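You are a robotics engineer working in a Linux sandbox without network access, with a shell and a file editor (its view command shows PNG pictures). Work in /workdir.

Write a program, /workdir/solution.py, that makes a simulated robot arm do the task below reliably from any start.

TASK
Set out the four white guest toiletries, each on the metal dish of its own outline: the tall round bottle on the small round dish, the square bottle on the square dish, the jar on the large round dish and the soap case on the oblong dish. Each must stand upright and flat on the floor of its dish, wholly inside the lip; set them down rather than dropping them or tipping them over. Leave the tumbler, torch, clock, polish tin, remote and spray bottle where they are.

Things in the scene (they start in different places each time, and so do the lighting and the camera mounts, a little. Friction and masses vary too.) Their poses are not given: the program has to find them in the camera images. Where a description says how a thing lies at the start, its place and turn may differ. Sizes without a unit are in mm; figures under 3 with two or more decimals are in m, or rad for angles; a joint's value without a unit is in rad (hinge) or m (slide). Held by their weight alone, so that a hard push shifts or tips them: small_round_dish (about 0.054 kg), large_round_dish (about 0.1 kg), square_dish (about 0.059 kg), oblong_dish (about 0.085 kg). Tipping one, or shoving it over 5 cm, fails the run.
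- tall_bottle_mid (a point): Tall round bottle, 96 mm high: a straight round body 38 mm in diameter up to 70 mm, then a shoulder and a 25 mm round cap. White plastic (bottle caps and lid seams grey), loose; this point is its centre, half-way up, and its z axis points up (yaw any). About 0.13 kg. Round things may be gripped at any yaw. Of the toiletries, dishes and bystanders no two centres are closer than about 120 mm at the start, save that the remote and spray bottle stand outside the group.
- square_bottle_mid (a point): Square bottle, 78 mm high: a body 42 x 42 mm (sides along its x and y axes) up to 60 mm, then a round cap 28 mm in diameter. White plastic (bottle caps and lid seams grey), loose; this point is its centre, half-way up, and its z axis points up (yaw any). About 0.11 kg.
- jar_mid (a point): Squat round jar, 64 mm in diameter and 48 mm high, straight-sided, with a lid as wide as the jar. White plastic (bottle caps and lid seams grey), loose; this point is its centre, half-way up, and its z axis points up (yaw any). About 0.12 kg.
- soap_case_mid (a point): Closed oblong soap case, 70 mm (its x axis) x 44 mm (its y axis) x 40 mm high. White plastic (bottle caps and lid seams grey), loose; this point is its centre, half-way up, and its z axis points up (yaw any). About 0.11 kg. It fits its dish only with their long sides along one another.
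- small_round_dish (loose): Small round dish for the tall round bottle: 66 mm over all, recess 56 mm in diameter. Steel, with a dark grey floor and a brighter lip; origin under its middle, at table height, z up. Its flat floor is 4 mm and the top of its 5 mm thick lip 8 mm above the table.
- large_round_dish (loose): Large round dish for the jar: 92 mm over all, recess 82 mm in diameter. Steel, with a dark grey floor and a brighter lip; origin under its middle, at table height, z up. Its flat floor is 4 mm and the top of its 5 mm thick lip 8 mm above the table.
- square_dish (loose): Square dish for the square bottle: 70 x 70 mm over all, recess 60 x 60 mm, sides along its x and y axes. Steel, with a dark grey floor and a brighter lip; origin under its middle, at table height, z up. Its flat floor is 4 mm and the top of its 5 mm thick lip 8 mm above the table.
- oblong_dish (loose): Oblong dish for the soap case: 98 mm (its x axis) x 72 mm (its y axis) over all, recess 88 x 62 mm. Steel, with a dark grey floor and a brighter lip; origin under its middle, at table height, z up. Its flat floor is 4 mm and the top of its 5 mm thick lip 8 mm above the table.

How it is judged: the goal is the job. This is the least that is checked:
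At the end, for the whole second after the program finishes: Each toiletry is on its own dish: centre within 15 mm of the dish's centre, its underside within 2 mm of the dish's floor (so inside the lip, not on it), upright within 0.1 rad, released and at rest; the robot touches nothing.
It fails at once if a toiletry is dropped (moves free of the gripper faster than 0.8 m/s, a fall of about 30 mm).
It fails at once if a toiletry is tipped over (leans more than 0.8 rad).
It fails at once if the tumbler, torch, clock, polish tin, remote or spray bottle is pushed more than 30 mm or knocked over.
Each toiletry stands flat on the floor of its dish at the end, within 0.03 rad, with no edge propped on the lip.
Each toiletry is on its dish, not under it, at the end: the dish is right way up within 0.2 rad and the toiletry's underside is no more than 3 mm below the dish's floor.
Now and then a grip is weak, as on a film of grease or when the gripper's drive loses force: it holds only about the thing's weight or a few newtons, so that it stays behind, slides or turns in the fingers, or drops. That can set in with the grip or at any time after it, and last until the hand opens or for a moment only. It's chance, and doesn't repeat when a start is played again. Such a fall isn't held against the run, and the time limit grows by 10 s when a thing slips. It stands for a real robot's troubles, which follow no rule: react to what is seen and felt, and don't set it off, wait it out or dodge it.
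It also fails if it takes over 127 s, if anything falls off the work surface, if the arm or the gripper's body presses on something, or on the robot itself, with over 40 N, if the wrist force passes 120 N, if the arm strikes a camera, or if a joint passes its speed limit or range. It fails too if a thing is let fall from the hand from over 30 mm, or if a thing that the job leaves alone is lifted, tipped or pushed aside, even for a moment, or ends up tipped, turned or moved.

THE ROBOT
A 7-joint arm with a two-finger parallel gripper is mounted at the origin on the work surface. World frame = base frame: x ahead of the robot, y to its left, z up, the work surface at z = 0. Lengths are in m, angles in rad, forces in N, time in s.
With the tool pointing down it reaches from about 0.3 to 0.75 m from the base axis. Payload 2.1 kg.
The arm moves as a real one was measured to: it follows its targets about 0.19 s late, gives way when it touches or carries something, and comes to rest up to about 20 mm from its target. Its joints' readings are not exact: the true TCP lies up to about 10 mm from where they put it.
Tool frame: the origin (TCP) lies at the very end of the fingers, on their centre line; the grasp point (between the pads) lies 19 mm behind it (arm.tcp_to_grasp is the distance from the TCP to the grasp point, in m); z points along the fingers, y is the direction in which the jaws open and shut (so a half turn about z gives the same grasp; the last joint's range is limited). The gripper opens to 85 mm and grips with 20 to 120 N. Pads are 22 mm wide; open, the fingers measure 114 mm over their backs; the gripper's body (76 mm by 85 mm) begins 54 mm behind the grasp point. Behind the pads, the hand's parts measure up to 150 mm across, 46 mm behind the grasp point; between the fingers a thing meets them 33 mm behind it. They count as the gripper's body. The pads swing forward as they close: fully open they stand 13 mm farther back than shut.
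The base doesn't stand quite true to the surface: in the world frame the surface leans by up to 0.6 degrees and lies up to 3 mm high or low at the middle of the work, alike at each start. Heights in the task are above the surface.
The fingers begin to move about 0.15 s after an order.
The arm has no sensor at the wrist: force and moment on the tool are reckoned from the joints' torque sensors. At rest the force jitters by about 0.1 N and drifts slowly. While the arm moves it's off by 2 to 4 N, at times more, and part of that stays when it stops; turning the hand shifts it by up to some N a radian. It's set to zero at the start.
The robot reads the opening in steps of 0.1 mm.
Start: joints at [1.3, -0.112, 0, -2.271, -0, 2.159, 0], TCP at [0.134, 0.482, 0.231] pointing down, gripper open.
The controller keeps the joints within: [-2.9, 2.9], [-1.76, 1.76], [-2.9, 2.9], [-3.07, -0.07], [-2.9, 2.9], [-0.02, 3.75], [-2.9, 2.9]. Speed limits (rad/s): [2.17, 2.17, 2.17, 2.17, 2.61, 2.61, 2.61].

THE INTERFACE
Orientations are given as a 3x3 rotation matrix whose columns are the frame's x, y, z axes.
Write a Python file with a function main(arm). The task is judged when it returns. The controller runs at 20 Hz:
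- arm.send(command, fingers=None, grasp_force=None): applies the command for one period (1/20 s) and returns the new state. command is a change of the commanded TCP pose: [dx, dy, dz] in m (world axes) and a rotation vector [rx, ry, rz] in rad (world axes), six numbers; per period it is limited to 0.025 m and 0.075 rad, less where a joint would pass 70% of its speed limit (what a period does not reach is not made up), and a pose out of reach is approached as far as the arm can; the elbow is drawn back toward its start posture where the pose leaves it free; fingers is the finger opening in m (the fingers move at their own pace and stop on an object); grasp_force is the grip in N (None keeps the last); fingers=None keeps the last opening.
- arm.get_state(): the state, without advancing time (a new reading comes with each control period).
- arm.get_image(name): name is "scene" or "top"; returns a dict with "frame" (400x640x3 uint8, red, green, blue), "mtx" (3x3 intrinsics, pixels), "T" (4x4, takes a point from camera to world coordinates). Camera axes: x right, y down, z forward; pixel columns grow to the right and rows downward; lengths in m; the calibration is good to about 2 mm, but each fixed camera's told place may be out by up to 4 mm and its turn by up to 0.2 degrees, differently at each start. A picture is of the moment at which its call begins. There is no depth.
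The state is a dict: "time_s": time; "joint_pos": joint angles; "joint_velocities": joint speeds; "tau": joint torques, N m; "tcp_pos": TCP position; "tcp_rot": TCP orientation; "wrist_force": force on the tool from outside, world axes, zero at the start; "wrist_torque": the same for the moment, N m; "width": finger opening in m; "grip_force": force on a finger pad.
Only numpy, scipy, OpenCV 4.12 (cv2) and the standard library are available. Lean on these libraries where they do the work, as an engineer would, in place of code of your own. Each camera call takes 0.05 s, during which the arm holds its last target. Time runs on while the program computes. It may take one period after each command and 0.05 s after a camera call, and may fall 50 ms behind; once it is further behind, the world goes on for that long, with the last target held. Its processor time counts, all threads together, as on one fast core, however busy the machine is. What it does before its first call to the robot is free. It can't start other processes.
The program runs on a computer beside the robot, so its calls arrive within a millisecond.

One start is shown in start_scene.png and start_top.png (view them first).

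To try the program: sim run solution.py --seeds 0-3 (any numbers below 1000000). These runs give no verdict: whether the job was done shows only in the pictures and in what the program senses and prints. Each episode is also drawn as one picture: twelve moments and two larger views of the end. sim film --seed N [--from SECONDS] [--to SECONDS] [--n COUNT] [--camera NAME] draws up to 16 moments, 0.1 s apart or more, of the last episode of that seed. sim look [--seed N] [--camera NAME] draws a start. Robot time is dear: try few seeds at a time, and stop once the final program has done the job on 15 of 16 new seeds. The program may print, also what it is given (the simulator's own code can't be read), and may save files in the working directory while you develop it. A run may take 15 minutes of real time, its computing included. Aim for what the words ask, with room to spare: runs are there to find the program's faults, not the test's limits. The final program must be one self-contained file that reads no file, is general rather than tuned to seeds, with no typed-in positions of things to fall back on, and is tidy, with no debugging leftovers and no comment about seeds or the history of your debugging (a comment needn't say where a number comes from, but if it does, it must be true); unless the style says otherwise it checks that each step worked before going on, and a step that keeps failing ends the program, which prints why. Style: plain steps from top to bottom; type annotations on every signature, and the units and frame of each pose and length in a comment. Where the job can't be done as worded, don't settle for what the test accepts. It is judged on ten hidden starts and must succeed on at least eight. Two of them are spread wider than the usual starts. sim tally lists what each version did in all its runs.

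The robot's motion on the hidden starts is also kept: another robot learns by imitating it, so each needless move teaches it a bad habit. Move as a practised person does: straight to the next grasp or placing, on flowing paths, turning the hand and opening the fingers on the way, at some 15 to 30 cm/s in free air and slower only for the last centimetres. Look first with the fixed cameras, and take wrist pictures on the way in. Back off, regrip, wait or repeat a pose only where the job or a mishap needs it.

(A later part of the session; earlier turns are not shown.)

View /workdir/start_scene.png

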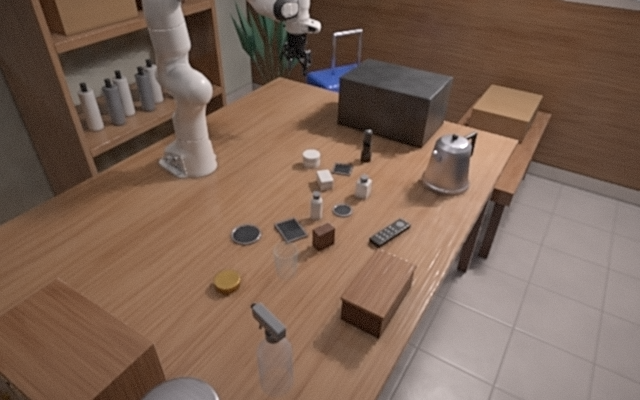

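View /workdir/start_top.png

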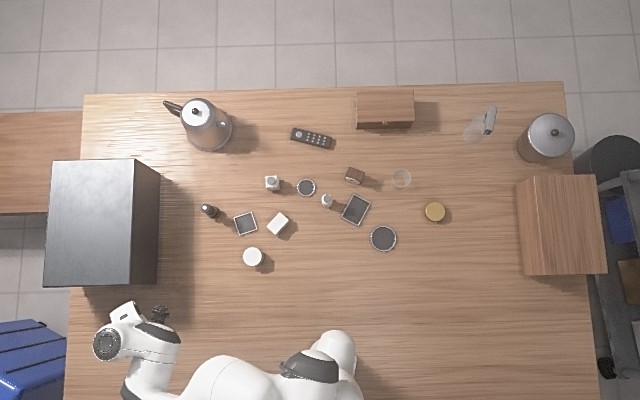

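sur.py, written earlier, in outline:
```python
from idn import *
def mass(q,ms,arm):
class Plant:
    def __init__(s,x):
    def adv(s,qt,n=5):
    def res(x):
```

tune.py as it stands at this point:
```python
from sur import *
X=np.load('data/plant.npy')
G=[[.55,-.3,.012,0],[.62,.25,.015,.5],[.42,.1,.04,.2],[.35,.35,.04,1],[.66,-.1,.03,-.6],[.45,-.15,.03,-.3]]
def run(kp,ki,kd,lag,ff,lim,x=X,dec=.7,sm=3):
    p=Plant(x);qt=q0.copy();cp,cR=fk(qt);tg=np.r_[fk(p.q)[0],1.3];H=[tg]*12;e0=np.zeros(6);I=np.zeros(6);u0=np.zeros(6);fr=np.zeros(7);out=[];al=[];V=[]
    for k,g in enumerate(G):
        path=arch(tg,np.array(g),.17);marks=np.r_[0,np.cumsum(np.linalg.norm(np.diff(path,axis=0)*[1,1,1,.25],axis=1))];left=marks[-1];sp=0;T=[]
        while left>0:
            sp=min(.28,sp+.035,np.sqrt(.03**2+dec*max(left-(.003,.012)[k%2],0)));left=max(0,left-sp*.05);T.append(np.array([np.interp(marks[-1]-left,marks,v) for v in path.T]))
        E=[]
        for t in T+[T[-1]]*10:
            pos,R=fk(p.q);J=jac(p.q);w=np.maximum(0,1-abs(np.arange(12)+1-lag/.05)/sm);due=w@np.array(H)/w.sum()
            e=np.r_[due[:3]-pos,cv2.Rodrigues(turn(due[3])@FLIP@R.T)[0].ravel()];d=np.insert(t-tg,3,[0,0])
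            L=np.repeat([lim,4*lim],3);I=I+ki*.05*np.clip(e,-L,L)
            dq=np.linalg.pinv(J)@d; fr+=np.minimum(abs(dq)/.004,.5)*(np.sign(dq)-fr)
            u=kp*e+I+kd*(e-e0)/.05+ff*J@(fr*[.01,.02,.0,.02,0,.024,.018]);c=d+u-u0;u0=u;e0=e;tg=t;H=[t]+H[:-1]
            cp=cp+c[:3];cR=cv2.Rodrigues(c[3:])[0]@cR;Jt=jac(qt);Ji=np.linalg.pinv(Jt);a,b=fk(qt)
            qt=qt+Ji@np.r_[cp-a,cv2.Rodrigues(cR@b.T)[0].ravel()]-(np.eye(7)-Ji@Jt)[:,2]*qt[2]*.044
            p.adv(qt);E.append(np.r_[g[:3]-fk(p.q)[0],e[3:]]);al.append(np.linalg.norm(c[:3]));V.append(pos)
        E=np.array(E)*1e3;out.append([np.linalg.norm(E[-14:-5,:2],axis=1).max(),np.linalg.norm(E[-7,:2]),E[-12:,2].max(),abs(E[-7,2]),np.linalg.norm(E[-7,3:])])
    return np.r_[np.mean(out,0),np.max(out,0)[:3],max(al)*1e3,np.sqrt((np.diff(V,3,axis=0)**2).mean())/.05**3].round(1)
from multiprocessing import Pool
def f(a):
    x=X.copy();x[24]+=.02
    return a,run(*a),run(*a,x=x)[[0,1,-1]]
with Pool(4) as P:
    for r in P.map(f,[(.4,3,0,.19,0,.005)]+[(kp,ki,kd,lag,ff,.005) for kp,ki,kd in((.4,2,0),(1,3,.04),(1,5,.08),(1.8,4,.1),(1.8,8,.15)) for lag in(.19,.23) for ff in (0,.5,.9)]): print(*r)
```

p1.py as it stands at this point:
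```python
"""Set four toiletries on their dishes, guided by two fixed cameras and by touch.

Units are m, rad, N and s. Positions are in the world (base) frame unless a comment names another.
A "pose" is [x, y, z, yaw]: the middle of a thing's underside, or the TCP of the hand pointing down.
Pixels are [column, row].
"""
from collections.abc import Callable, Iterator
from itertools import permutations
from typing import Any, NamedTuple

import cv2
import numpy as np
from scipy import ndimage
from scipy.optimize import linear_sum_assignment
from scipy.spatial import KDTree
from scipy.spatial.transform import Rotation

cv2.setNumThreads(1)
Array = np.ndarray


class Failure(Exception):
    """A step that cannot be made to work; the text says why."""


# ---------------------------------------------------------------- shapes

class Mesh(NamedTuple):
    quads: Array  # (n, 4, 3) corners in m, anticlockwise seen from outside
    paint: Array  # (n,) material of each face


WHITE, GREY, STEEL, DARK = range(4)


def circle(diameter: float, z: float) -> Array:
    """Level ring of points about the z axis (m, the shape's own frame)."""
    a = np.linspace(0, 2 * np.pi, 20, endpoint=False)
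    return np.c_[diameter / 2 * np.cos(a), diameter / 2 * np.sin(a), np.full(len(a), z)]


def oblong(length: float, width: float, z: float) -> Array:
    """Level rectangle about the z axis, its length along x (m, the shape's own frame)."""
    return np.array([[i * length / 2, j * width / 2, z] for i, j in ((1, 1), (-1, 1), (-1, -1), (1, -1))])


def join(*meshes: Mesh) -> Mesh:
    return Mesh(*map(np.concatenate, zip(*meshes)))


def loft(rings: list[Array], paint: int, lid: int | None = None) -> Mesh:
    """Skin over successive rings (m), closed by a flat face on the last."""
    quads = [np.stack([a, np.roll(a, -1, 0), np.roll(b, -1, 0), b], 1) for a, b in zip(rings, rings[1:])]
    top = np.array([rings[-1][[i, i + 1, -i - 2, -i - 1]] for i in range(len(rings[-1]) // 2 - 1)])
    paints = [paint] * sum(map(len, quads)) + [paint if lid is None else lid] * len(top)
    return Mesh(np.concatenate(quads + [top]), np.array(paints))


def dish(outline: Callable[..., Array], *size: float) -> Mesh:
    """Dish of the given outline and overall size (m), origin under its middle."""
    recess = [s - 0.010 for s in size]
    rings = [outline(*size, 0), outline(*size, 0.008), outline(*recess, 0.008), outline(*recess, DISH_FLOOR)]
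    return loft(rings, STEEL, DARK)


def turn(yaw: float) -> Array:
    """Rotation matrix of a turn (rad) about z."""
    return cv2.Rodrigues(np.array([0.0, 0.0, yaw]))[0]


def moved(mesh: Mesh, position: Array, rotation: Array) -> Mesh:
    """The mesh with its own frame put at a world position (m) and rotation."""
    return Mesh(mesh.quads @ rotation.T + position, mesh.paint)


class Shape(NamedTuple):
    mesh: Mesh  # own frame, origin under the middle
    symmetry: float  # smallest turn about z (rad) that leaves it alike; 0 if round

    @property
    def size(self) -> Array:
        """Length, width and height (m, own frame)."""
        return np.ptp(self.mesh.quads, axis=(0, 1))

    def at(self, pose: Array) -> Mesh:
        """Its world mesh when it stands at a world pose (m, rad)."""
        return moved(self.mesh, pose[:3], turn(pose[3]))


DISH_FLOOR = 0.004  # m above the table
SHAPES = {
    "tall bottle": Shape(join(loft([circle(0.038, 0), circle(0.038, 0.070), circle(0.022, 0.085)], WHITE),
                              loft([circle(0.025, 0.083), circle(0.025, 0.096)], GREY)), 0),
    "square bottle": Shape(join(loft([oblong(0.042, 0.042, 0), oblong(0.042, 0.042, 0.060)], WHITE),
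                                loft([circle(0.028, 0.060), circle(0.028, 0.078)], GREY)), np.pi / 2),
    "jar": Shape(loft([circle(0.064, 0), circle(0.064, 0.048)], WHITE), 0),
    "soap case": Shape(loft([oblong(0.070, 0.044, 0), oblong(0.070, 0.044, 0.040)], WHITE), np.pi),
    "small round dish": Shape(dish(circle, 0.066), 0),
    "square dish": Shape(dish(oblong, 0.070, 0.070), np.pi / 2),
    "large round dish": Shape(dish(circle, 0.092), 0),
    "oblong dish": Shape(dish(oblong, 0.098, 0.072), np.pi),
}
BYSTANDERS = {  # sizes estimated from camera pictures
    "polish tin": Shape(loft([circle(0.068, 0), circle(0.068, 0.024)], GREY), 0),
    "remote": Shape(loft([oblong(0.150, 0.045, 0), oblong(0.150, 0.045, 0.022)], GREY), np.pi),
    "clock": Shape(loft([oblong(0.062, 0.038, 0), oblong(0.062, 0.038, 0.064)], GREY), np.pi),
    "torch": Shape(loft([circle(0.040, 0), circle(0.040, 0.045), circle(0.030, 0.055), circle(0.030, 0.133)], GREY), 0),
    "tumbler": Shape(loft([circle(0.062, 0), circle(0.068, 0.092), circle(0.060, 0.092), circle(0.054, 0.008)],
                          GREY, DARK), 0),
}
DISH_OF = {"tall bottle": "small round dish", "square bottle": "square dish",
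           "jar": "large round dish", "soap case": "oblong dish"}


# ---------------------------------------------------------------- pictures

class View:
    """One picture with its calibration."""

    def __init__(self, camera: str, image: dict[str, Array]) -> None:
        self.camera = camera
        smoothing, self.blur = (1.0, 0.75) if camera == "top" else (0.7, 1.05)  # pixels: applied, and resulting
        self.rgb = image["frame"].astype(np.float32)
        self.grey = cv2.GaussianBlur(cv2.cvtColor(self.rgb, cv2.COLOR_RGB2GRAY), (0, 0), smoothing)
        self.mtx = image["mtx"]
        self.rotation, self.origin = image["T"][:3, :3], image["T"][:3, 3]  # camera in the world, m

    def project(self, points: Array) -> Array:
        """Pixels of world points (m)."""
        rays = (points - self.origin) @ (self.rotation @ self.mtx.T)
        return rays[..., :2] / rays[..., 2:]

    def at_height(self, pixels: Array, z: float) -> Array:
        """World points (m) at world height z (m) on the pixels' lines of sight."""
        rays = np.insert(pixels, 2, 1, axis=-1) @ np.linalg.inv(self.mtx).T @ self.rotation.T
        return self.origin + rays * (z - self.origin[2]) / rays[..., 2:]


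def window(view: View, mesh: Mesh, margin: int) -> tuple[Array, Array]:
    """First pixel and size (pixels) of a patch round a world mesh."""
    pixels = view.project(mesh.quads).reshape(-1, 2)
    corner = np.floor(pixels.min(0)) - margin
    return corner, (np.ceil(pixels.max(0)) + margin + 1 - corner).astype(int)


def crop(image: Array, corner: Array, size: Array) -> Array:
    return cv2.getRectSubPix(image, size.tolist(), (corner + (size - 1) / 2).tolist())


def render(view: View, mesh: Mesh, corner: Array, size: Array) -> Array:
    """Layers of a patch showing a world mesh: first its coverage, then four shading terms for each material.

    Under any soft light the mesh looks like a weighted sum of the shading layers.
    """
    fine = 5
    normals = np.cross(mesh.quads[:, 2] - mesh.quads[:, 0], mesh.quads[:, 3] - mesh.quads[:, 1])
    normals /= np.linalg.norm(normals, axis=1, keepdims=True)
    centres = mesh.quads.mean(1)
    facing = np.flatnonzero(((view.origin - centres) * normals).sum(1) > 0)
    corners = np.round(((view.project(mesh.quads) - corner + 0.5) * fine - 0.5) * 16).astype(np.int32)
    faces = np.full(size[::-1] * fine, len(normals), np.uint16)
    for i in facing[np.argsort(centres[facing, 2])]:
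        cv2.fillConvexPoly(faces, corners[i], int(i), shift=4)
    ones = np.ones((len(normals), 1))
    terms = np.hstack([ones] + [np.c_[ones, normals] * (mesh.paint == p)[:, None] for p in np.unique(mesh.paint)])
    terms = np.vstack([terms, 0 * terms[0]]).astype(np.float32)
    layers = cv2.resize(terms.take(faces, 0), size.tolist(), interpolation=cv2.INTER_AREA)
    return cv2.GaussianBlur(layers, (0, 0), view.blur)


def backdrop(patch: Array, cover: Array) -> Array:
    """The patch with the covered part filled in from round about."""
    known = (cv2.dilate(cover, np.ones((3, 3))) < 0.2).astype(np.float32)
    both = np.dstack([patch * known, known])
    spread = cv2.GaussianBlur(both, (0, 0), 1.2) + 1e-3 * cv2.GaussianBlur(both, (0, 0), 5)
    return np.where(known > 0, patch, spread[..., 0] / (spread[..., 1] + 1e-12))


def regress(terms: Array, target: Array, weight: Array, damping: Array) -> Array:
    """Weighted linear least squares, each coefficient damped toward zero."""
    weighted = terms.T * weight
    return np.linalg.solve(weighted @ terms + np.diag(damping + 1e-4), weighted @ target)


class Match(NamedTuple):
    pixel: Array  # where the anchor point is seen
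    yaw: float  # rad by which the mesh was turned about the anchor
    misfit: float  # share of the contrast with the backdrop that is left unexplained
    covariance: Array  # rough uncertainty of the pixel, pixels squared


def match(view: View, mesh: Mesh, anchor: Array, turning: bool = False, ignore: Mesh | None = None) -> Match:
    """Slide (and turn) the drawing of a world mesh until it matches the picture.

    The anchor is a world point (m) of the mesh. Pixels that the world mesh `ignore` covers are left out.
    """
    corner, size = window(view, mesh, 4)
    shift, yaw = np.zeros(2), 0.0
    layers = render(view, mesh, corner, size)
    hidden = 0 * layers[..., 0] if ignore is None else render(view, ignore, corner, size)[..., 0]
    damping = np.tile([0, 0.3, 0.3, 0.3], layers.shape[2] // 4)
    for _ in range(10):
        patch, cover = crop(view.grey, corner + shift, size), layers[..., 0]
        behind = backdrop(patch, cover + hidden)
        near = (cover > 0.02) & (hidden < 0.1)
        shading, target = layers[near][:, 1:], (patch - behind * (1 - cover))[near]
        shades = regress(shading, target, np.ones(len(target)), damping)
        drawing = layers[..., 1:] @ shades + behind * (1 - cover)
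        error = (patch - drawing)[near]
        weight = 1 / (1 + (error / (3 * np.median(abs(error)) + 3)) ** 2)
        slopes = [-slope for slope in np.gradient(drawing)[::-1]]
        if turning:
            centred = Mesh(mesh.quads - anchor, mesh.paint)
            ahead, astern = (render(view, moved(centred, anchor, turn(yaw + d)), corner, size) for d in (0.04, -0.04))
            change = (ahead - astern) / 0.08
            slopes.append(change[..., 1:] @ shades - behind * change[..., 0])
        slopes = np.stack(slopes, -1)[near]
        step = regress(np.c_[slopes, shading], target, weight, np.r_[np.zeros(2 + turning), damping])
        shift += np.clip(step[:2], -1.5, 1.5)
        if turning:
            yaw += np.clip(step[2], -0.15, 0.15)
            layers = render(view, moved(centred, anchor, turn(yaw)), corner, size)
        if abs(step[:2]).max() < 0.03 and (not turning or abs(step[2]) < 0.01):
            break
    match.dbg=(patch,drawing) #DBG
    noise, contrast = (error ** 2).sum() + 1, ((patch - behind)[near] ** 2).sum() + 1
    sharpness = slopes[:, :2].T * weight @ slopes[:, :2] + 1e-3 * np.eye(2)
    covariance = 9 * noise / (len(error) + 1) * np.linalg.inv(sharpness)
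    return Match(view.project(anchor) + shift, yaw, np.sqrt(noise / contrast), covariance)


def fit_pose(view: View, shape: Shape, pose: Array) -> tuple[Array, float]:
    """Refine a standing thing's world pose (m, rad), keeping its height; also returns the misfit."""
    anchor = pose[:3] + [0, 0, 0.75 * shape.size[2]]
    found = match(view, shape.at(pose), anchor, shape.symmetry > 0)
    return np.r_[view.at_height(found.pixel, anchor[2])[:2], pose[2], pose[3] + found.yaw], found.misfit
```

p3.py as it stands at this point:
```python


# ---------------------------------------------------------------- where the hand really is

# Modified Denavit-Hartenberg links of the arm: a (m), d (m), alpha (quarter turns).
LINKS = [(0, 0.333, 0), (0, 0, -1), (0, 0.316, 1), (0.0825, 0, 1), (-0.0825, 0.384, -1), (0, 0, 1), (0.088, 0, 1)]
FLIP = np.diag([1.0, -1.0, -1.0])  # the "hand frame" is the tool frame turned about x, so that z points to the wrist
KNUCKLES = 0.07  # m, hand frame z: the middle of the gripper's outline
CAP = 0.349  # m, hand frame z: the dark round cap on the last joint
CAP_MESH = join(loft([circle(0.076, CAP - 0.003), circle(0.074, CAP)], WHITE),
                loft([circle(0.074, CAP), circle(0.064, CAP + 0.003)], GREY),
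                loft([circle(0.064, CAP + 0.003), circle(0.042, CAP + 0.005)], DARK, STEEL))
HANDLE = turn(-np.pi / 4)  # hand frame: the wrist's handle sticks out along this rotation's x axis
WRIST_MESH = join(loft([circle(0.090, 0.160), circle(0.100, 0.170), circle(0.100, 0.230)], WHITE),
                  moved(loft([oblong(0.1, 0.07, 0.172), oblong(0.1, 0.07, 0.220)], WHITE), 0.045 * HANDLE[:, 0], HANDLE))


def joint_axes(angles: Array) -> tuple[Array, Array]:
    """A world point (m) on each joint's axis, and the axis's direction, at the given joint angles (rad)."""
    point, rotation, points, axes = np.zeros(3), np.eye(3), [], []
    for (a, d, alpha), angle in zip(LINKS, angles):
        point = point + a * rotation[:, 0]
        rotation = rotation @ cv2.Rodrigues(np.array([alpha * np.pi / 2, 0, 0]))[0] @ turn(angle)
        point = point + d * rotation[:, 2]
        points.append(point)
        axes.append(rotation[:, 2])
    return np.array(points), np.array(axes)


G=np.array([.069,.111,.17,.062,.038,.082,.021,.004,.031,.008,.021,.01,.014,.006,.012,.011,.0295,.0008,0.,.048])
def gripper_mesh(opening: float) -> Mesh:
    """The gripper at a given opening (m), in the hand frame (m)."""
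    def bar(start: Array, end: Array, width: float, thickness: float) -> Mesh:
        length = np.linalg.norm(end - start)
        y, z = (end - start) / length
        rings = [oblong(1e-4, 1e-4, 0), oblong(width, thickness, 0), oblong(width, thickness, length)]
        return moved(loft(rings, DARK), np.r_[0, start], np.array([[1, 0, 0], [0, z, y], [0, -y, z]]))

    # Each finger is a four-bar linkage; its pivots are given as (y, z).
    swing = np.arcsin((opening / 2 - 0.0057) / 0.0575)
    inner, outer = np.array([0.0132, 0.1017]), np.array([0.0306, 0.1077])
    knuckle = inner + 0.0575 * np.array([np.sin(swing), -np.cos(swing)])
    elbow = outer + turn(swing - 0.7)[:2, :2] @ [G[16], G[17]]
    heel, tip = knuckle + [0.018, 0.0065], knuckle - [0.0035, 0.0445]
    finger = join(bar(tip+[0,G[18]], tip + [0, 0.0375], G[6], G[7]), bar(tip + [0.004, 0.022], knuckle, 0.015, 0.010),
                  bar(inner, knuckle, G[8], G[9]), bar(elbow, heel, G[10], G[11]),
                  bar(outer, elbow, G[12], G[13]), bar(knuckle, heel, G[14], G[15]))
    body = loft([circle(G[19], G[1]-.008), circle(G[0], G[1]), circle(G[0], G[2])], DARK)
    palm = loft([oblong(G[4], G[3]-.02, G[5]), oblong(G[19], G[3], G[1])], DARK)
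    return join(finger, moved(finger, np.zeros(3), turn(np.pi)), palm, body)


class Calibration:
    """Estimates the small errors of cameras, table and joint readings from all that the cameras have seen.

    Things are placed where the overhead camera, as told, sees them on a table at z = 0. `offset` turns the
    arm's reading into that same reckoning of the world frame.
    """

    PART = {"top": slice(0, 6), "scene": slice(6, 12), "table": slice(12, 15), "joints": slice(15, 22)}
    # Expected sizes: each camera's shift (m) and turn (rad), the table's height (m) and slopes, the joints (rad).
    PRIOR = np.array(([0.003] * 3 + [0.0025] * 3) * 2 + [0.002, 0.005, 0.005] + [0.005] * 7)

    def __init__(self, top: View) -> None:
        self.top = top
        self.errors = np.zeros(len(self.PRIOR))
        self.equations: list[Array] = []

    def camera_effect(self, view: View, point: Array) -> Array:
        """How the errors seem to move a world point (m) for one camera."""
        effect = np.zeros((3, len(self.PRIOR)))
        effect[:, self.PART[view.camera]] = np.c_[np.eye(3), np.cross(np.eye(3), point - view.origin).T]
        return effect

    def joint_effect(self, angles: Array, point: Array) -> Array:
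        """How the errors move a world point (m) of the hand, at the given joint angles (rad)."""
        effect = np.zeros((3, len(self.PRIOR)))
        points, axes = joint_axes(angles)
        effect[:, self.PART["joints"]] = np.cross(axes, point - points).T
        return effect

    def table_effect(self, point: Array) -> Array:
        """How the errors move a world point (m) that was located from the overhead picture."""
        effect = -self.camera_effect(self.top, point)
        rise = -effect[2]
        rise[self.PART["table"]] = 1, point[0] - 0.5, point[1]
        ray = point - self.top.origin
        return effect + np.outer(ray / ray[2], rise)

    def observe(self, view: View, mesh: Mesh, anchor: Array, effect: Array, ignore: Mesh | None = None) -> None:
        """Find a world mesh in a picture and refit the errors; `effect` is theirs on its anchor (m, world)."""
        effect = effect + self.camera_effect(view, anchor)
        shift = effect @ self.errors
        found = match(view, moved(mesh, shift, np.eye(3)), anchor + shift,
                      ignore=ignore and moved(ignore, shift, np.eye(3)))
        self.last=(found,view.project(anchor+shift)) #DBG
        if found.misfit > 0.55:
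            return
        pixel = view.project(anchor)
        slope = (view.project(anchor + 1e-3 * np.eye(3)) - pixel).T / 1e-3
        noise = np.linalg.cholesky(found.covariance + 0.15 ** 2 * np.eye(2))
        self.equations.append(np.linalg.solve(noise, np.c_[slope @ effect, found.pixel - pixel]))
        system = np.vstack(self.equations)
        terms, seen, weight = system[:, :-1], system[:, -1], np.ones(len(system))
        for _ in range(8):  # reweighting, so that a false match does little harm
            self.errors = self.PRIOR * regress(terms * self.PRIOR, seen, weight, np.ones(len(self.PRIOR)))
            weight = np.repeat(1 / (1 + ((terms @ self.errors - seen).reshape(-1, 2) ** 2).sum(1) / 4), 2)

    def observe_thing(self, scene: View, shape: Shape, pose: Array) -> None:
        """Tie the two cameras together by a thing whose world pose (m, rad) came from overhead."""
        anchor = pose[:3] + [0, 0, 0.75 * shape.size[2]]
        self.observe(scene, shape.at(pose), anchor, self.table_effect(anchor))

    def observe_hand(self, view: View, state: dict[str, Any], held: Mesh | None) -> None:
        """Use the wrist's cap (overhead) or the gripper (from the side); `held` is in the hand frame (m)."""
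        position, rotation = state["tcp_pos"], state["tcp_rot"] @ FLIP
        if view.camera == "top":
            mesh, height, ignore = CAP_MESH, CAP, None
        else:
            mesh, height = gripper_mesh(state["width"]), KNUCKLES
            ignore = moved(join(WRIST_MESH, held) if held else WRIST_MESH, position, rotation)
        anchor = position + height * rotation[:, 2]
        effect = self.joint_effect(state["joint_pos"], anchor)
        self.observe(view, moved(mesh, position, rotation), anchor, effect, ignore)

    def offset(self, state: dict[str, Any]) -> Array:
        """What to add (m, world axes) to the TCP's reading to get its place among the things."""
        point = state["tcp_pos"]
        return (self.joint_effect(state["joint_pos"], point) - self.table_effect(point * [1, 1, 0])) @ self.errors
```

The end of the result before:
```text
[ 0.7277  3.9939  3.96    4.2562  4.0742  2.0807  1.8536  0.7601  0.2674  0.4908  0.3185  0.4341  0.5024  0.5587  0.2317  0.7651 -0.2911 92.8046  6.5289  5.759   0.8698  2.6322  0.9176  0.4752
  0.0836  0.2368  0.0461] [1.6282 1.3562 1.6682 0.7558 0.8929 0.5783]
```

```bash
cd /workdir; cat > tune.py <<'E'
from sur import *
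X=np.load('data/plant.npy')
G=[[.55,-.3,.012,0],[.62,.25,.015,.5],[.42,.1,.04,.2],[.35,.35,.04,1],[.66,-.1,.03,-.6],[.45,-.15,.03,-.3],[.5,.05,.012,0],[.62,.1,.015,0]]
def run(kp,ki,b,lag,ff,lim,tail,x=X,sm=3):
    p=Plant(x);qt=q0.copy();cp,cR=fk(qt);tg=np.r_[fk(p.q)[0],1.3];H=[tg]*12;I=np.zeros(6);U=[np.zeros(6)]*12;u0=np.zeros(6);fr=np.zeros(7);out=[];al=[];V=[]
    for k,g in enumerate(G):
        path=arch(tg,np.array(g),(.17,.11,.13)[k%3]);marks=np.r_[0,np.cumsum(np.linalg.norm(np.diff(path,axis=0)*[1,1,1,.25],axis=1))];left=marks[-1];sp=0;T=[]
        while left>0:
            sp=min(.26,sp+.03,.03+tail*max(left-(.003,.008)[k%2],0));left=max(0,left-sp*.05);T.append(np.array([np.interp(marks[-1]-left,marks,v) for v in path.T]))
        E=[]
        for t in T+[T[-1]]*10:
            pos,R=fk(p.q);J=jac(p.q);w=np.maximum(0,1-abs(np.arange(12)+1-lag/.05)/sm);w/=w.sum();due=w@np.array(H)
            e=np.r_[due[:3]-pos,cv2.Rodrigues(turn(due[3])@FLIP@R.T)[0].ravel()];d=np.insert(t-tg,3,[0,0])
            L=np.repeat([lim,4*lim],3);I=I+ki*.05*np.clip(e,-L,L)
            dq=np.linalg.pinv(J)@d; fr+=np.minimum(abs(dq)/.004,.5)*(np.sign(dq)-fr)
            v=kp*e+b*(e-U[0])/.05;U=[e]+U[:-1]
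            u=v+I+ff*J@(fr*[.009,.02,.005,.02,.01,.028,.02]);c=d+u-u0;u0=u;tg=t;H=[t]+H[:-1]
            cp=cp+c[:3];cR=cv2.Rodrigues(c[3:])[0]@cR;Jt=jac(qt);Ji=np.linalg.pinv(Jt);a,bb=fk(qt)
            qt=qt+Ji@np.r_[cp-a,cv2.Rodrigues(cR@bb.T)[0].ravel()]-(np.eye(7)-Ji@Jt)[:,2]*qt[2]*.044
            p.adv(qt);E.append(np.r_[g[:3]-fk(p.q)[0],e[3:]]);al.append(np.linalg.norm(c[:3]));V.append(pos)
        E=np.array(E)*1e3;out.append([np.linalg.norm(E[-14:-5,:2],axis=1).max(),np.linalg.norm(E[-7,:2]),E[-12:,2].max(),abs(E[-7,2]),np.linalg.norm(E[-7,3:])])
    return np.r_[np.mean(out,0),np.max(out,0)[:3],max(al)*1e3,np.sqrt((np.diff(V,3,axis=0)**2).mean())/.05**3].round(1)
from multiprocessing import Pool
def f(a): return a,run(*a)
with Pool(4) as P:
    R=P.map(f,[(.4,3,0,.19,0,.005,2.8),(.9,3,0,.23,0,.005,2.8)]+[(kp,ki,kd,lag,ff,.005,2.5) for kp in(.2,.5,.8,1.1) for ki in (1,2,3,4.5) for kd in (0,.05,.1) for lag in(.21,.24,.27) for ff in (0,.4,.8)])
for r in R[:2]+sorted(R,key=lambda r:r[1][[0,1,3,9]].sum())[:14]+sorted([r for r in R if r[0][4]==0],key=lambda r:r[1][[0,1,3,9]].sum())[:6]: print(*r)
E
export OPENBLAS_NUM_THREADS=1; python3 tune.py
```

```bash
cd /workdir; for i in 0 1 2 3 4; do cp data/r$i.pkl data/c$i.pkl; done; cat > t8.py <<'E'
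import pickle,time,sys
exec(open('p1.py').read()+open('p2.py').read()+open('p3.py').read())
np.set_printoptions(precision=2,suppress=True,linewidth=200)
RUNS=[]
for s in range(5):
    I=pickle.load(open(f'data/c{s}.pkl','rb'))['ims'];V=[(View(n,im),st,h and Mesh(*h)) for n,st,im,h in I]
    RUNS.append((V,find_things(V[0][0],Tones(V[0][0]),list(SHAPES),{})))
def replay(V,f):
    c=Calibration(V[0][0]);O=[]
    for n,p in f.items(): c.observe_thing(V[1][0],SHAPES[n],p)
    for v,st,h in V[2:]: c.observe_hand(v,st,h);O.append((v,st,h,c.last[0],c.offset(st)))
    out=[]
    for v,st,h,m,off in O:
        a=st['tcp_pos']-st['tcp_rot'][:,2]*(CAP if v.camera=='top' else KNUCKLES);sh=(c.joint_effect(st['joint_pos'],a)+c.camera_effect(v,a))@c.errors
        d=(a-v.origin)[:2];out.append(dict(v=v,st=st,h=h,m=m,res=m.pixel-v.project(a+sh),sh=sh,d=(off-c.offset(st))*1e3,edge=abs(st['tcp_rot'][:2,1]@d)/np.linalg.norm(d)))
    return c,out
if __name__=='__main__':
  for k,(V,f) in enumerate(RUNS):
    c,out=replay(V,f);print(k,c.errors/c.PRIOR)
    if k in(0,1):
      for o in sorted(out,key=lambda o:o['v'].camera): print(o['v'].camera,'%5.1f'%o['st']['time_s'],o['st']['tcp_pos'],'H' if o['h'] else '-','edge %.1f mis %.2f'%(o['edge'],o['m'].misfit),np.sqrt(np.diag(o['m'].covariance)),'res',o['res'],'d',o['d'].round(1))
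  C0=CAP;M0=CAP_MESH
  for CAP in (.343,.346,.349,.352,.355):
    CAP_MESH=moved(M0,[0,0,CAP-C0],np.eye(3));R=[replay(*r) for r in RUNS]
    print(CAP,[round(((c.errors/c.PRIOR)**2).sum()) for c,_ in R],[np.mean([np.linalg.norm(o['res']).clip(0,1) for _,O in R for o in O if o['v'].camera==n]) for n in('top','scene')])
E
OPENBLAS_NUM_THREADS=1 python3 t8.py
```

```text
(0.4, 3, 0, 0.19, 0, 0.005, 2.8) [ 8.3  4.7  2.5  1.5  6.6 15.2  9.6  5.2 16.9  2.3]
(0.9, 3, 0, 0.23, 0, 0.005, 2.8) [ 4.9  1.9  2.5  1.5  5.7  7.5  3.4  4.8 18.2  3. ]
(0.8, 1, 0.05, 0.21, 0, 0.005, 2.5) [ 1.9  1.3 -0.1  0.7  6.5  2.8  2.5  1.  17.4  2.9]
(0.5, 1, 0.05, 0.21, 0, 0.005, 2.5) [ 2.1  1.6 -0.   0.8  7.6  4.1  3.6  1.4 15.9  2.4]
(1.1, 1, 0.05, 0.21, 0, 0.005, 2.5) [ 2.1  1.1  0.   1.   5.6  3.   2.   1.1 18.9  3.6]
(0.8, 1, 0.05, 0.21, 0.4, 0.005, 2.5) [ 2.6  2.   0.5  0.5  5.7  4.2  4.   1.5 18.8  2.8]
(0.8, 4.5, 0.05, 0.24, 0, 0.005, 2.5) [ 3.4  1.1  0.7  0.8  3.6  5.8  2.6  1.9 17.8  2.9]
(0.2, 1, 0.05, 0.21, 0, 0.005, 2.5) [ 2.9  2.2 -0.1  1.1  9.5  5.1  4.4  1.9 14.5  2.1]
(1.1, 1, 0.05, 0.21, 0.4, 0.005, 2.5) [ 2.5  1.8  0.5  0.5  5.1  3.6  3.1  1.6 19.7  3.5]
(0.8, 1, 0.05, 0.24, 0, 0.005, 2.5) [ 2.3  1.8 -0.9  1.6  6.   3.7  3.3 -0.4 16.7  2.7]
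(0.8, 4.5, 0.05, 0.27, 0, 0.005, 2.5) [ 3.1  1.  -0.1  1.6  3.4  4.6  2.1  0.6 16.3  2.7]
(0.8, 1, 0, 0.21, 0, 0.005, 2.5) [ 3.   1.9  1.3  1.   6.9  4.2  3.6  2.3 17.4  2.6]
(0.5, 1, 0, 0.21, 0, 0.005, 2.5) [ 3.2  2.3  0.7  0.9  7.2  4.6  4.4  1.7 15.9  2.2]
(0.5, 1, 0.1, 0.21, 0, 0.005, 2.5) [ 2.5  1.8 -0.1  1.   8.6  4.5  4.5  1.4 17.8  3.5]
(0.8, 1, 0, 0.24, 0, 0.005, 2.5) [ 3.   2.2  0.3  1.2  6.4  4.8  3.5  1.5 16.1  2.4]
(0.8, 4.5, 0.05, 0.27, 0.4, 0.005, 2.5) [ 3.1  1.2 -0.2  1.9  3.4  5.8  2.   0.6 18.3  2.7]
(0.8, 1, 0.05, 0.21, 0, 0.005, 2.5) [ 1.9  1.3 -0.1  0.7  6.5  2.8  2.5  1.  17.4  2.9]
(0.5, 1, 0.05, 0.21, 0, 0.005, 2.5) [ 2.1  1.6 -0.   0.8  7.6  4.1  3.6  1.4 15.9  2.4]
(1.1, 1, 0.05, 0.21, 0, 0.005, 2.5) [ 2.1  1.1  0.   1.   5.6  3.   2.   1.1 18.9  3.6]
(0.8, 4.5, 0.05, 0.24, 0, 0.005, 2.5) [ 3.4  1.1  0.7  0.8  3.6  5.8  2.6  1.9 17.8  2.9]
(0.2, 1, 0.05, 0.21, 0, 0.005, 2.5) [ 2.9  2.2 -0.1  1.1  9.5  5.1  4.4  1.9 14.5  2.1]
(0.8, 1, 0.05, 0.24, 0, 0.005, 2.5) [ 2.3  1.8 -0.9  1.6  6.   3.7  3.3 -0.4 16.7  2.7]
```

```text
0 [ 1.08 -0.09 -0.08  0.43 -0.16 -0.24 -0.29  0.29  1.42  0.98  1.17  0.04 -1.73  1.13 -0.62 -0.33  0.53  1.17  0.63  3.15  0.76  0.  ]
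scene   4.4 [ 0.55 -0.34  0.19] - edge 1.0 mis 0.26 [0.18 0.46] res [ 0.46 -1.53] d [1.7 0.1 3.6]
scene   6.1 [ 0.54 -0.35  0.  ] - edge 1.0 mis 0.28 [0.19 0.33] res [-0.33 -0.71] d [ 0.3 -0.9  2.1]
scene   9.6 [0.63 0.24 0.16] H edge 0.8 mis 0.99 [0.59 0.71] res [-1.34  1.02] d [ 0.4 -1.  -1. ]
scene  11.2 [0.64 0.29 0.01] H edge 0.8 mis 0.25 [0.22 0.39] res [-0.31  1.27] d [ 0.1 -1.  -3.1]
scene  14.0 [ 0.61 -0.15  0.16] - edge 1.0 mis 0.34 [0.22 0.46] res [0.23 0.48] d [-1.1 -0.2 -1.9]
scene  16.0 [ 0.63 -0.22  0.01] - edge 1.0 mis 0.23 [0.15 0.37] res [-0.48 -3.12] d [-1.4  0.2 -1.4]
scene  18.1 [0.56 0.04 0.16] H edge 1.0 mis 0.18 [0.16 0.39] res [-0.07 -3.75] d [-0.4 -0.4 -1.1]
scene  19.6 [0.55 0.08 0.01] H edge 1.0 mis 0.12 [0.14 0.33] res [ 0.26 -2.62] d [ 0.  -0.1 -0.7]
scene  21.7 [ 0.6  -0.2   0.16] - edge 1.0 mis 0.18 [0.11 0.32] res [ 0.07 -4.27] d [-1.  -0.2  0.4]
scene  23.5 [ 0.62 -0.3   0.05] - edge 1.0 mis 0.20 [0.14 0.44] res [-0.32 -3.45] d [-1.1  0.   1.2]
scene  26.9 [0.34 0.23 0.2 ] H edge 1.0 mis 0.16 [0.13 0.28] res [-0.24 -4.49] d [-0.2  0.2  1. ]
scene  28.4 [0.32 0.28 0.05] H edge 1.0 mis 0.13 [0.12 0.39] res [-0.21 -3.9 ] d [0.6 0.6 3.6]
scene  31.4 [ 0.42 -0.27  0.15] - edge 0.7 mis 0.18 [0.11 0.17] res [0.33 0.46] d [-0.6  0.2  0.8]
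scene  33.3 [ 0.43 -0.36  0.03] - edge 0.6 mis 0.27 [0.18 0.26] res [0.1  0.77] d [-0.1  0.  -0.2]
scene  37.2 [0.46 0.4  0.18] H edge 0.8 mis 0.22 [0.14 0.19] res [ 0.26 -0.41] d [0.7 0.3 0.7]
scene  38.6 [0.47 0.44 0.03] H edge 0.9 mis 0.54 [0.33 0.4 ] res [-0.36  0.26] d [0.5 0.4 0.3]
scene  42.2 [0.17 0.32 0.19] - edge 1.0 mis 0.27 [0.14 0.27] res [-0.1  -0.09] d [0. 0. 0.]
top   0.6 [0.13 0.48 0.23] - edge 0.5 mis 0.36 [0.17 0.17] res [-0.63  0.  ] d [ 4.1  0.4 -5.1]
top   4.1 [ 0.53 -0.3   0.22] - edge 1.0 mis 0.16 [0.1  0.11] res [-0.16  0.14] d [-2.7 -3.4 -3.5]
top   6.1 [ 0.54 -0.35  0.01] - edge 1.0 mis 0.17 [0.1  0.11] res [0.06 0.34] d [-1.  -0.   0.8]
top   9.4 [0.62 0.19 0.17] H edge 0.6 mis 0.16 [0.09 0.09] res [ 0.05 -0.06] d [ 0.1 -1.  -1. ]
top  11.2 [0.64 0.29 0.01] H edge 0.8 mis 0.19 [0.09 0.09] res [-0.04 -0.06] d [ 0.  -1.1 -3.3]
top  13.7 [ 0.62 -0.09  0.16] - edge 0.6 mis 0.17 [0.09 0.1 ] res [ 0.05 -0.03] d [-1.7 -1.  -2.5]
top  16.0 [ 0.63 -0.22  0.01] - edge 0.9 mis 0.13 [0.09 0.09] res [ 0.17 -0.15] d [-1.1 -0.1 -1. ]
top  17.8 [ 0.58 -0.03  0.17] H edge 0.6 mis 0.20 [0.11 0.11] res [-0.06 -0.01] d [-0.7 -0.5 -1.4]
top  19.7 [0.56 0.08 0.01] H edge 0.3 mis 0.13 [0.08 0.08] res [0.07 0.23] d [-0.2 -0.1 -0.9]
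top  21.4 [ 0.59 -0.12  0.16] - edge 0.8 mis 0.17 [0.09 0.09] res [-0.11 -0.34] d [-0.8 -0.3 -0.3]
top  23.6 [ 0.62 -0.3   0.05] - edge 1.0 mis 0.12 [0.08 0.08] res [ 0.41 -0.15] d [-0.8 -0.4  1.8]
top  26.6 [0.37 0.18 0.21] H edge 0.4 mis 0.15 [0.09 0.08] res [ 0.14 -0.08] d [-0.5 -0.1 -0.3]
top  28.5 [0.32 0.28 0.05] H edge 0.7 mis 0.23 [0.11 0.12] res [-0.    0.05] d [0.3 0.1 2.7]
top  31.2 [ 0.41 -0.21  0.15] - edge 0.8 mis 0.14 [0.09 0.08] res [-0.05 -0.23] d [-0.4  0.   3.3]
top  33.3 [ 0.43 -0.36  0.03] - edge 0.9 mis 0.17 [0.09 0.09] res [-0.18  0.31] d [-0.5  0.5 -0.6]
top  36.9 [0.46 0.32 0.19] H edge 0.9 mis 0.20 [0.09 0.1 ] res [0.08 0.2 ] d [ 0.1  0.  -1.8]
top  38.7 [0.47 0.44 0.03] H edge 1.0 mis 0.20 [0.1  0.11] res [0.12 0.27] d [0.3 0.2 0.1]
top  42.1 [0.16 0.32 0.19] - edge 0.9 mis 0.26 [0.15 0.15] res [ 0.03 -0.92] d [ 0.2  0.1 -0. ]
1 [-0.79  0.38 -0.69  1.67  0.04 -0.34  0.05  0.22 -0.53  0.33  0.61 -0.08 -0.99  0.71 -1.12 -0.2   0.42  1.22  0.04  2.84  1.07 -0.  ]
scene   2.5 [0.41 0.28 0.2 ] - edge 0.5 mis 0.43 [0.23 0.32] res [0.   0.57] d [ 2.  -3.6 -1.6]
scene   3.8 [0.43 0.27 0.01] - edge 0.5 mis 0.22 [0.13 0.18] res [-0.02  0.07] d [ 1.3 -2.2  0. ]
scene   5.5 [0.54 0.34 0.16] H edge 0.4 mis 0.38 [0.29 0.24] res [0.57 3.5 ] d [ 2.9 -5.2  0. ]
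scene   6.9 [0.59 0.37 0.01] H edge 0.4 mis 0.29 [0.12 0.23] res [-0.02 -0.18] d [ 2.7 -4.4  0.9]
scene   8.6 [0.51 0.43 0.16] - edge 0.8 mis 0.73 [0.35 0.62] res [ 0.04 -1.25] d [ 2.8 -5.   0.7]
scene  10.1 [0.45 0.47 0.02] - edge 1.0 mis 0.44 [0.25 0.24] res [-0.24 -0.34] d [ 2.5 -3.9  1.2]
scene  12.9 [0.45 0.04 0.18] H edge 1.0 mis 0.24 [0.19 0.53] res [ 0.13 -2.55] d [ 0.1 -3.6  1.1]
scene  14.3 [ 0.46 -0.01  0.03] H edge 0.9 mis 0.22 [0.2  0.56] res [ 0.   -2.26] d [ 0.4 -2.3  1.3]
scene  17.8 [ 0.35 -0.36  0.14] - edge 0.7 mis 0.23 [0.13 0.2 ] res [0.61 0.06] d [0.1 0.1 0.9]
scene  19.2 [ 0.33 -0.41  0.01] - edge 0.9 mis 0.29 [0.22 0.35] res [ 0.23 -0.87] d [0.1 0.5 1.7]
scene  21.0 [ 0.41 -0.35  0.16] H edge 0.6 mis 0.21 [0.16 0.23] res [-0.24  0.4 ] d [-0.4  0.   0.6]
scene  22.5 [ 0.44 -0.33  0.01] H edge 0.4 mis 0.24 [0.2  0.24] res [0.19 1.51] d [-0.4 -0.3  0.2]
scene  24.7 [ 0.51 -0.25  0.15] - edge 0.8 mis 0.35 [0.2  0.31] res [0.54 0.48] d [ 0.   0.  -0.2]
scene  26.0 [ 0.55 -0.21  0.05] - edge 1.0 mis 0.26 [0.14 0.4 ] res [-0.28 -5.84] d [-0.1 -0.  -0.1]
scene  28.1 [0.67 0.01 0.2 ] H edge 1.0 mis 0.23 [0.18 0.4 ] res [ 0.57 -4.  ] d [ 0.   0.1 -0.3]
scene  29.4 [0.7  0.05 0.05] H edge 1.0 mis 0.19 [0.17 0.42] res [ 0.13 -5.06] d [-0.   0.1 -0.1]
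scene  33.1 [0.17 0.31 0.2 ] - edge 1.0 mis 0.30 [0.19 0.42] res [-0.04 -0.68] d [0. 0. 0.]
top   0.8 [0.13 0.48 0.23] - edge 0.5 mis 0.17 [0.1 0.1] res [-0.11 -0.28] d [ 4.3 -2.3 -2.6]
top   2.2 [0.37 0.31 0.22] - edge 0.3 mis 0.21 [0.12 0.11] res [0.08 0.03] d [ 1.  -4.3 -4.1]
top   3.9 [0.43 0.27 0.01] - edge 0.6 mis 0.24 [0.12 0.1 ] res [ 0.3  -0.46] d [ 1.8 -3.1  0.4]
top   5.2 [0.48 0.3  0.18] H edge 0.6 mis 0.27 [0.13 0.11] res [-0.08 -0.83] d [ 2.3 -4.9  0.3]
top   6.9 [0.59 0.37 0.01] H edge 0.7 mis 0.27 [0.16 0.14] res [ 0.41 -0.16] d [ 2.5 -4.9  0.7]
top   8.3 [0.52 0.42 0.15] - edge 0.2 mis 0.22 [0.12 0.12] res [-0.13  0.21] d [ 2.7 -5.2  0.7]
top  10.2 [0.45 0.47 0.03] - edge 0.5 mis 0.20 [0.11 0.11] res [-0.09  0.35] d [ 2.2 -3.8  1.1]
top  12.6 [0.45 0.1  0.19] H edge 0.4 mis 0.24 [0.13 0.12] res [-0.09  0.04] d [ 0.3 -4.2  1. ]
top  14.4 [ 0.46 -0.01  0.03] H edge 0.8 mis 0.18 [0.1  0.09] res [0.24 0.25] d [-0.1 -2.3  1.2]
top  17.6 [ 0.35 -0.33  0.16] - edge 0.1 mis 0.13 [0.08 0.08] res [-0.03 -0.09] d [-1.6 -2.2  1.8]
top  19.3 [ 0.33 -0.41  0.01] - edge 0.5 mis 0.14 [0.08 0.08] res [0.04 0.1 ] d [-0.2  0.6  1.5]
top  20.8 [ 0.38 -0.37  0.16] H edge 0.3 mis 0.13 [0.08 0.08] res [-0.02 -0.05] d [-0.3  0.5  1.1]
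top  22.5 [ 0.44 -0.33  0.01] H edge 0.1 mis 0.13 [0.08 0.08] res [-0.04 -0.04] d [-0.4 -0.2  0.2]
top  24.5 [ 0.5  -0.26  0.16] - edge 0.6 mis 0.17 [0.09 0.09] res [-0.09  0.08] d [-0.4 -0.3 -0.1]
top  26.1 [ 0.55 -0.21  0.05] - edge 0.9 mis 0.17 [0.11 0.1 ] res [0.29 0.43] d [-0.1 -0.  -0.1]
top  27.9 [ 0.64 -0.05  0.2 ] H edge 0.7 mis 0.25 [0.12 0.13] res [ 0.21 -0.02] d [-0.  -0.1 -0.3]
top  29.5 [0.7  0.05 0.05] H edge 0.5 mis 0.29 [0.15 0.15] res [-0.01 -0.  ] d [-0.   0.1 -0.2]
top  33.1 [0.17 0.31 0.2 ] - edge 0.8 mis 0.14 [0.09 0.08] res [-0.08  0.17] d [-0.  -0.1 -0.4]
2 [ 0.05 -0.42  0.52  0.01 -1.39 -0.55  0.79  0.37  1.31 -0.73  1.47 -0.42 -0.86 -0.01 -0.86 -0.19  0.04  1.77  0.42  2.45  0.34 -0.  ]
3 [ 0.26 -0.65  1.18 -0.49  0.06 -0.13 -0.23  0.32  0.43 -0.77 -0.3   0.3  -0.44  0.75 -1.12  0.27  0.31  1.   -0.15  3.61  0.49  0.  ]
4 [-0.15 -0.9  -0.4   0.35  0.65 -1.09  0.62  0.24  1.27  0.17  1.3   0.93 -0.87  1.   -1.39  0.74  0.21  0.39 -0.06  3.45  0.8   0.  ]
0.343 [23, 19, 24, 27, 24] [np.float64(0.3459041356690799), np.float64(0.6679230123296513)]
0.346 [22, 18, 21, 22, 24] [np.float64(0.33072453505163235), np.float64(0.6598779131001594)]
0.349 [23, 19, 19, 20, 24] [np.float64(0.32209227918361066), np.float64(0.6592472069781895)]
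0.352 [25, 21, 19, 20, 25] [np.float64(0.31479488865878275), np.float64(0.6541823701352518)]
0.355 [27, 25, 21, 21, 29] [np.float64(0.31576432287352696), np.float64(0.6588878850799169)]
```

```bash
cd /workdir; python3 - <<'E'
s=open('p1.py').read()
s=s.replace("WHITE, GREY, STEEL, DARK = range(4)","WHITE, GREY, STEEL, DARK, BLACK = range(5)")
s=s.replace("np.tile([0, 0.3, 0.3, 0.3], layers.shape[2] // 4)","np.kron(np.where(np.unique(mesh.paint) == BLACK, 1000, 0.3), [0, 1, 1, 1])  # black shows no shading")
s=s.replace("turning: bool = False, ignore: Mesh | None = None) -> Match:","turning: bool = False,\n          ignore: Mesh | None = None, empty: View | None = None) -> Match:")
s=s.replace("covers are left out.\n","covers are left out.\n    `empty` is an earlier picture that shows what lies behind the mesh, if there is one.\n")
s=s.replace('''        behind = backdrop(patch, cover + hidden)
''','''        pattern = crop(empty.grey, corner + shift, size) + 5 if empty else 1
        behind = backdrop(patch / pattern, cover + hidden) * pattern
''')
s=s.replace("def fit_pose(view: View, shape: Shape, pose: Array) ->","def fit_pose(view: View, shape: Shape, pose: Array, empty: View | None = None) ->").replace("anchor, shape.symmetry > 0)","anchor, shape.symmetry > 0, empty=empty)")
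open('p1.py','w').write(s)
s=open('p3.py').read()
s=s.replace("loft(rings, DARK)","loft(rings, BLACK)").replace("G[1])], DARK)","G[1])], BLACK)").replace("[0.005] * 7","[0.005]*4+[.015,.007,.005]").replace("CAP = 0.349","CAP = 0.350")
open('p3.py','w').write(s)
E
cat > t9.py <<'E'
exec(open('t8.py').read().split("if __name__")[0])
from multiprocessing import Pool
def cost(g):
    G[:]=g;t=0
    for o in OB:
        st=o['st'];v=o['v'];R=st['tcp_rot']@FLIP;p=st['tcp_pos']+o['sh'];corner,size,patch,hid=o['c']
        l=render(v,moved(gripper_mesh(st['width']),p,R),corner,size);cv=l[...,0];b=backdrop(patch,np.maximum(cv,o['cv'])+hid);n=(hid<.1)&(cv+o['cv']>.01)
        A=l[n][:,1:6];y=(patch-b*(1-cv))[n];r=y-A@regress(A,y,np.ones(len(y)),np.array([0,1,1,1,0]));t+=np.log1p((r/12)**2).sum()
    return t/len(OB)
def stats():
    R=[replay(*r) for r in RUNS];O=[o for _,O in R for o in O if o['v'].camera=='scene' and o['m'].misfit<.4]
    for a,b in((0,.5),(.5,.75),(.75,.9),(.9,1.1)):
        r=np.array([o['res'] for o in O if a<=o['edge']<b]);print(a,len(r),np.median(r,0),np.percentile(abs(r),75,0),end=' | ')
    print();return O
for it in range(3):
    OB=stats()
    for o in OB:
        st=o['st'];v=o['v'];R=st['tcp_rot']@FLIP;p=st['tcp_pos']+o['sh'];m=moved(gripper_mesh(st['width']),p,R);c,s=window(v,m,6)
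        o['c']=(c,s,crop(v.grey,c,s),render(v,moved(join(WRIST_MESH,o['h']) if o['h'] else WRIST_MESH,p,R),c,s)[...,0]);o['cv']=render(v,m,c,s)[...,0]
    g=G.copy();b=cost(g)
    with Pool(4) as P:
      for rep in range(2):
        for i in range(20):
            if i==2: continue
            T=[g+np.eye(20)[i]*d for d in(-.003,-.001,.001,.003)];T=[t for t in T if t[i]>.002 or i in(17,18)];c=P.map(cost,T)
            if min(c)<b: b=min(c);g=T[np.argmin(c)]
    G[:]=g;print(b,G.round(4).tolist())
stats()
E
OPENBLAS_NUM_THREADS=1 python3 t9.py
```

```text
0 11 [-0.01  0.16] [0.19 0.81] | 0.5 6 [0.28 0.29] [0.34 1.02] | 0.75 18 [0.11 0.02] [0.34 0.9 ] | 0.9 37 [-0.09 -2.12] [0.41 3.65] | 
544.7875095454602 [0.067, 0.117, 0.17, 0.056, 0.032, 0.08, 0.02, 0.003, 0.027, 0.007, 0.022, 0.01, 0.008, 0.004, 0.012, 0.009, 0.0315, -0.0012, 0.001, 0.042]
0 12 [0.01 0.26] [0.24 0.74] | 0.5 7 [0.24 0.34] [0.36 0.76] | 0.75 19 [ 0.01 -0.12] [0.22 0.57] | 0.9 39 [-0.07 -1.41] [0.3  2.03] | 
495.7753334382216 [0.067, 0.123, 0.17, 0.056, 0.032, 0.08, 0.019, 0.003, 0.026, 0.008, 0.022, 0.01, 0.007, 0.005, 0.012, 0.009, 0.0315, -0.0012, 0.001, 0.036]
0 12 [-0.01  0.27] [0.27 0.76] | 0.5 7 [0.09 0.27] [0.27 0.39] | 0.75 19 [ 0.03 -0.09] [0.21 0.56] | 0.9 38 [-0.05 -0.42] [0.2  0.99] | 
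477.46640329932404 [0.068, 0.125, 0.17, 0.059, 0.033, 0.081, 0.019, 0.003, 0.025, 0.008, 0.022, 0.009, 0.006, 0.006, 0.013, 0.009, 0.0315, -0.0012, 0.001, 0.03]
0 11 [-0.01  0.28] [0.22 0.49] | 0.5 7 [0.06 0.22] [0.29 0.4 ] | 0.75 19 [ 0.   -0.03] [0.21 0.5 ] | 0.9 38 [-0.01 -0.22] [0.26 0.68] |
```

```bash
cd /workdir; sed -i 's/^G=.*/G=np.array([0.068, 0.127, 0.016, 0.059, 0.033, 0.081, 0.019, 0.003, 0.025, 0.008, 0.022, 0.009, 0.006, 0.006, 0.013, 0.009, 0.0315, -0.0012, 0.001, 0.036])/; s/G\[1\]-.008/G[1]-G[2]/; s/circle(G\[0\], G\[2\])/circle(G[0], .17)/' p3.py; sed -i '/if i==2: continue/d; s/for it in range(3)/for it in range(2)/' t9.py; cat >> t9.py <<'E'
exec(open('t10.py').read().split('#X')[1])
E
cat > t10.py <<'E'
exec(open('t8.py').read().split("if __name__")[0])
#X
for k,(V,f) in enumerate(RUNS):
    c,out=replay(V,f);S=[s[1] for s in pickle.load(open(f'data/c{k}.pkl','rb'))['steps']];g=np.diff([int(s['grip_force']>3) for s in S]);print(k,c.errors[12:]*1e3)
    for a,b in zip(np.flatnonzero(g>0)+1,np.flatnonzero(g<0)):
        A,B=S[a],S[b];pa=A['tcp_pos']+c.offset(A);n=min(DISH_OF,key=lambda n:np.linalg.norm(f[n][:2]-pa[:2]));ins=(A['tcp_rot']@FLIP).T@(f[n][:3]-pa);ins[1]=0
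        RB=B['tcp_rot']@FLIP;pr=B['tcp_pos']+c.offset(B)+RB@ins;d=f[DISH_OF[n]];p,m=fit_pose(V[-2][0],SHAPES[n],d+[0,0,.004,0],V[0][0])
        print('  ',n[:6],'meas',(p-d)[:2]*1e3,'%.2f'%m,'pred',(pr-d[:3])*1e3,'err in hand axes',RB.T@(p[:3]-pr)*1e3)
E
OPENBLAS_NUM_THREADS=1 python3 t9.py
```

```text
0 12 [-0.01  0.29] [0.22 0.48] | 0.5 7 [0.06 0.2 ] [0.27 0.35] | 0.75 19 [ 0.02 -0.2 ] [0.23 0.45] | 0.9 38 [-0.01 -0.14] [0.22 0.65] | 
462.28454621510997 [0.07, 0.128, 0.022, 0.062, 0.032, 0.081, 0.019, 0.003, 0.024, 0.008, 0.022, 0.009, 0.006, 0.006, 0.013, 0.009, 0.0315, -0.0012, 0.002, 0.03]
0 11 [-0.03  0.24] [0.18 0.35] | 0.5 7 [0.02 0.13] [0.28 0.35] | 0.75 19 [ 0.02 -0.12] [0.21 0.48] | 0.9 38 [-0.01 -0.13] [0.29 0.73] | 
452.9312739429615 [0.07, 0.128, 0.028, 0.064, 0.033, 0.082, 0.019, 0.003, 0.024, 0.008, 0.022, 0.009, 0.006, 0.006, 0.013, 0.008, 0.0315, -0.0012, 0.002, 0.026]
0 12 [-0.03  0.29] [0.21 0.39] | 0.5 7 [0.02 0.13] [0.29 0.36] | 0.75 20 [ 0.   -0.02] [0.26 0.53] | 0.9 38 [-0.01 -0.14] [0.3  0.82] | 
0 [-0.21  5.89 -3.44 -0.86  4.1   4.82  2.77 22.56  3.37  0.  ]
   soap c meas [-2.79  6.33] 0.06 pred [0.58 3.73 2.73] err in hand axes [-4.04  1.33  1.28]
   jar meas [-0.73  0.57] 0.04 pred [-0.9  -1.8   1.78] err in hand axes [1.46 1.87 2.23]
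   tall b meas [-1.82  1.53] 0.17 pred [0.72 0.54 4.7 ] err in hand axes [-1.57  2.24 -0.68]
   square meas [2.19 1.99] 0.15 pred [0.55 2.42 0.85] err in hand axes [ 1.71 -0.22  3.14]
1 [ 0.16  3.3  -5.18 -1.1   2.35  6.91  0.41 22.69  4.67 -0.  ]
   jar meas [-2.45  5.99] 0.06 pred [-3.16  6.72  7.37] err in hand axes [-0.75 -0.71 -3.36]
   square meas [2.73 9.02] 0.32 pred [2.02 7.9  3.08] err in hand axes [1.32 0.11 0.91]
   soap c meas [ 1.09 -0.68] 0.05 pred [1.26 0.37 3.93] err in hand axes [ 0.88 -0.6   0.07]
   tall b meas [-2.91 -6.09] 0.65 pred [-0.66  2.1   4.08] err in hand axes [-6.44 -5.54 -0.13]
2 [-0.02 -0.62 -3.5  -0.04  1.55  6.63  0.29 17.35 -0.06 -0.  ]
   square meas [-2.93  1.12] 0.21 pred [-1.73  0.65  2.59] err in hand axes [-0.73  1.05  1.41]
   soap c meas [2.76 5.49] 0.07 pred [4.52 5.54 2.95] err in hand axes [-0.72  1.59  1.06]
   jar meas [0.46 2.76] 0.06 pred [-0.64  1.31  4.05] err in hand axes [ 1.57  0.91 -0.05]
   tall b meas [-0.21  4.31] 0.17 pred [-0.7   0.92  2.04] err in hand axes [1.76 2.93 1.97]
3 [ 1.14  2.97 -5.15  1.09  1.78  5.81 -1.61 23.78  2.55  0.  ]
   soap c meas [5.89 1.48] 0.04 pred [4.8  1.88 4.23] err in hand axes [ 0.75  0.9  -0.23]
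   square meas [4.84 3.14] 0.20 pred [1.7  2.33 1.88] err in hand axes [1.71 2.77 2.11]
   tall b meas [ 1.59 -3.63] 0.07 pred [5.75 1.72 3.82] err in hand axes [-5.91 -3.31  0.2 ]
   jar meas [1.49 1.68] 0.05 pred [-1.21 -0.05  1.96] err in hand axes [3.15 0.56 2.04]
4 [ 0.87  5.19 -5.28  5.45  3.93 -0.92 -1.18 24.6   3.78  0.  ]
   jar meas [-2.22  1.33] 0.04 pred [-3.18  2.08  2.88] err in hand axes [-0.33 -1.18  1.12]
   soap c meas [-2.39 -3.3 ] 0.08 pred [259.68 654.32   0.04] err in hand axes [-631.11  320.71   -0.41]
   soap c meas [-2.39 -3.3 ] 0.08 pred [ 2.29 -3.84 10.31] err in hand axes [-4.09  2.43 -6.27]
   tall b meas [0.92 0.4 ] 0.07 pred [-0.07  0.38  3.96] err in hand axes [ 0.98 -0.18  0.04]
   square meas [-0.03  2.57] 0.21 pred [1.22 0.25 1.51] err in hand axes [2.05 1.64 2.5 ]
```

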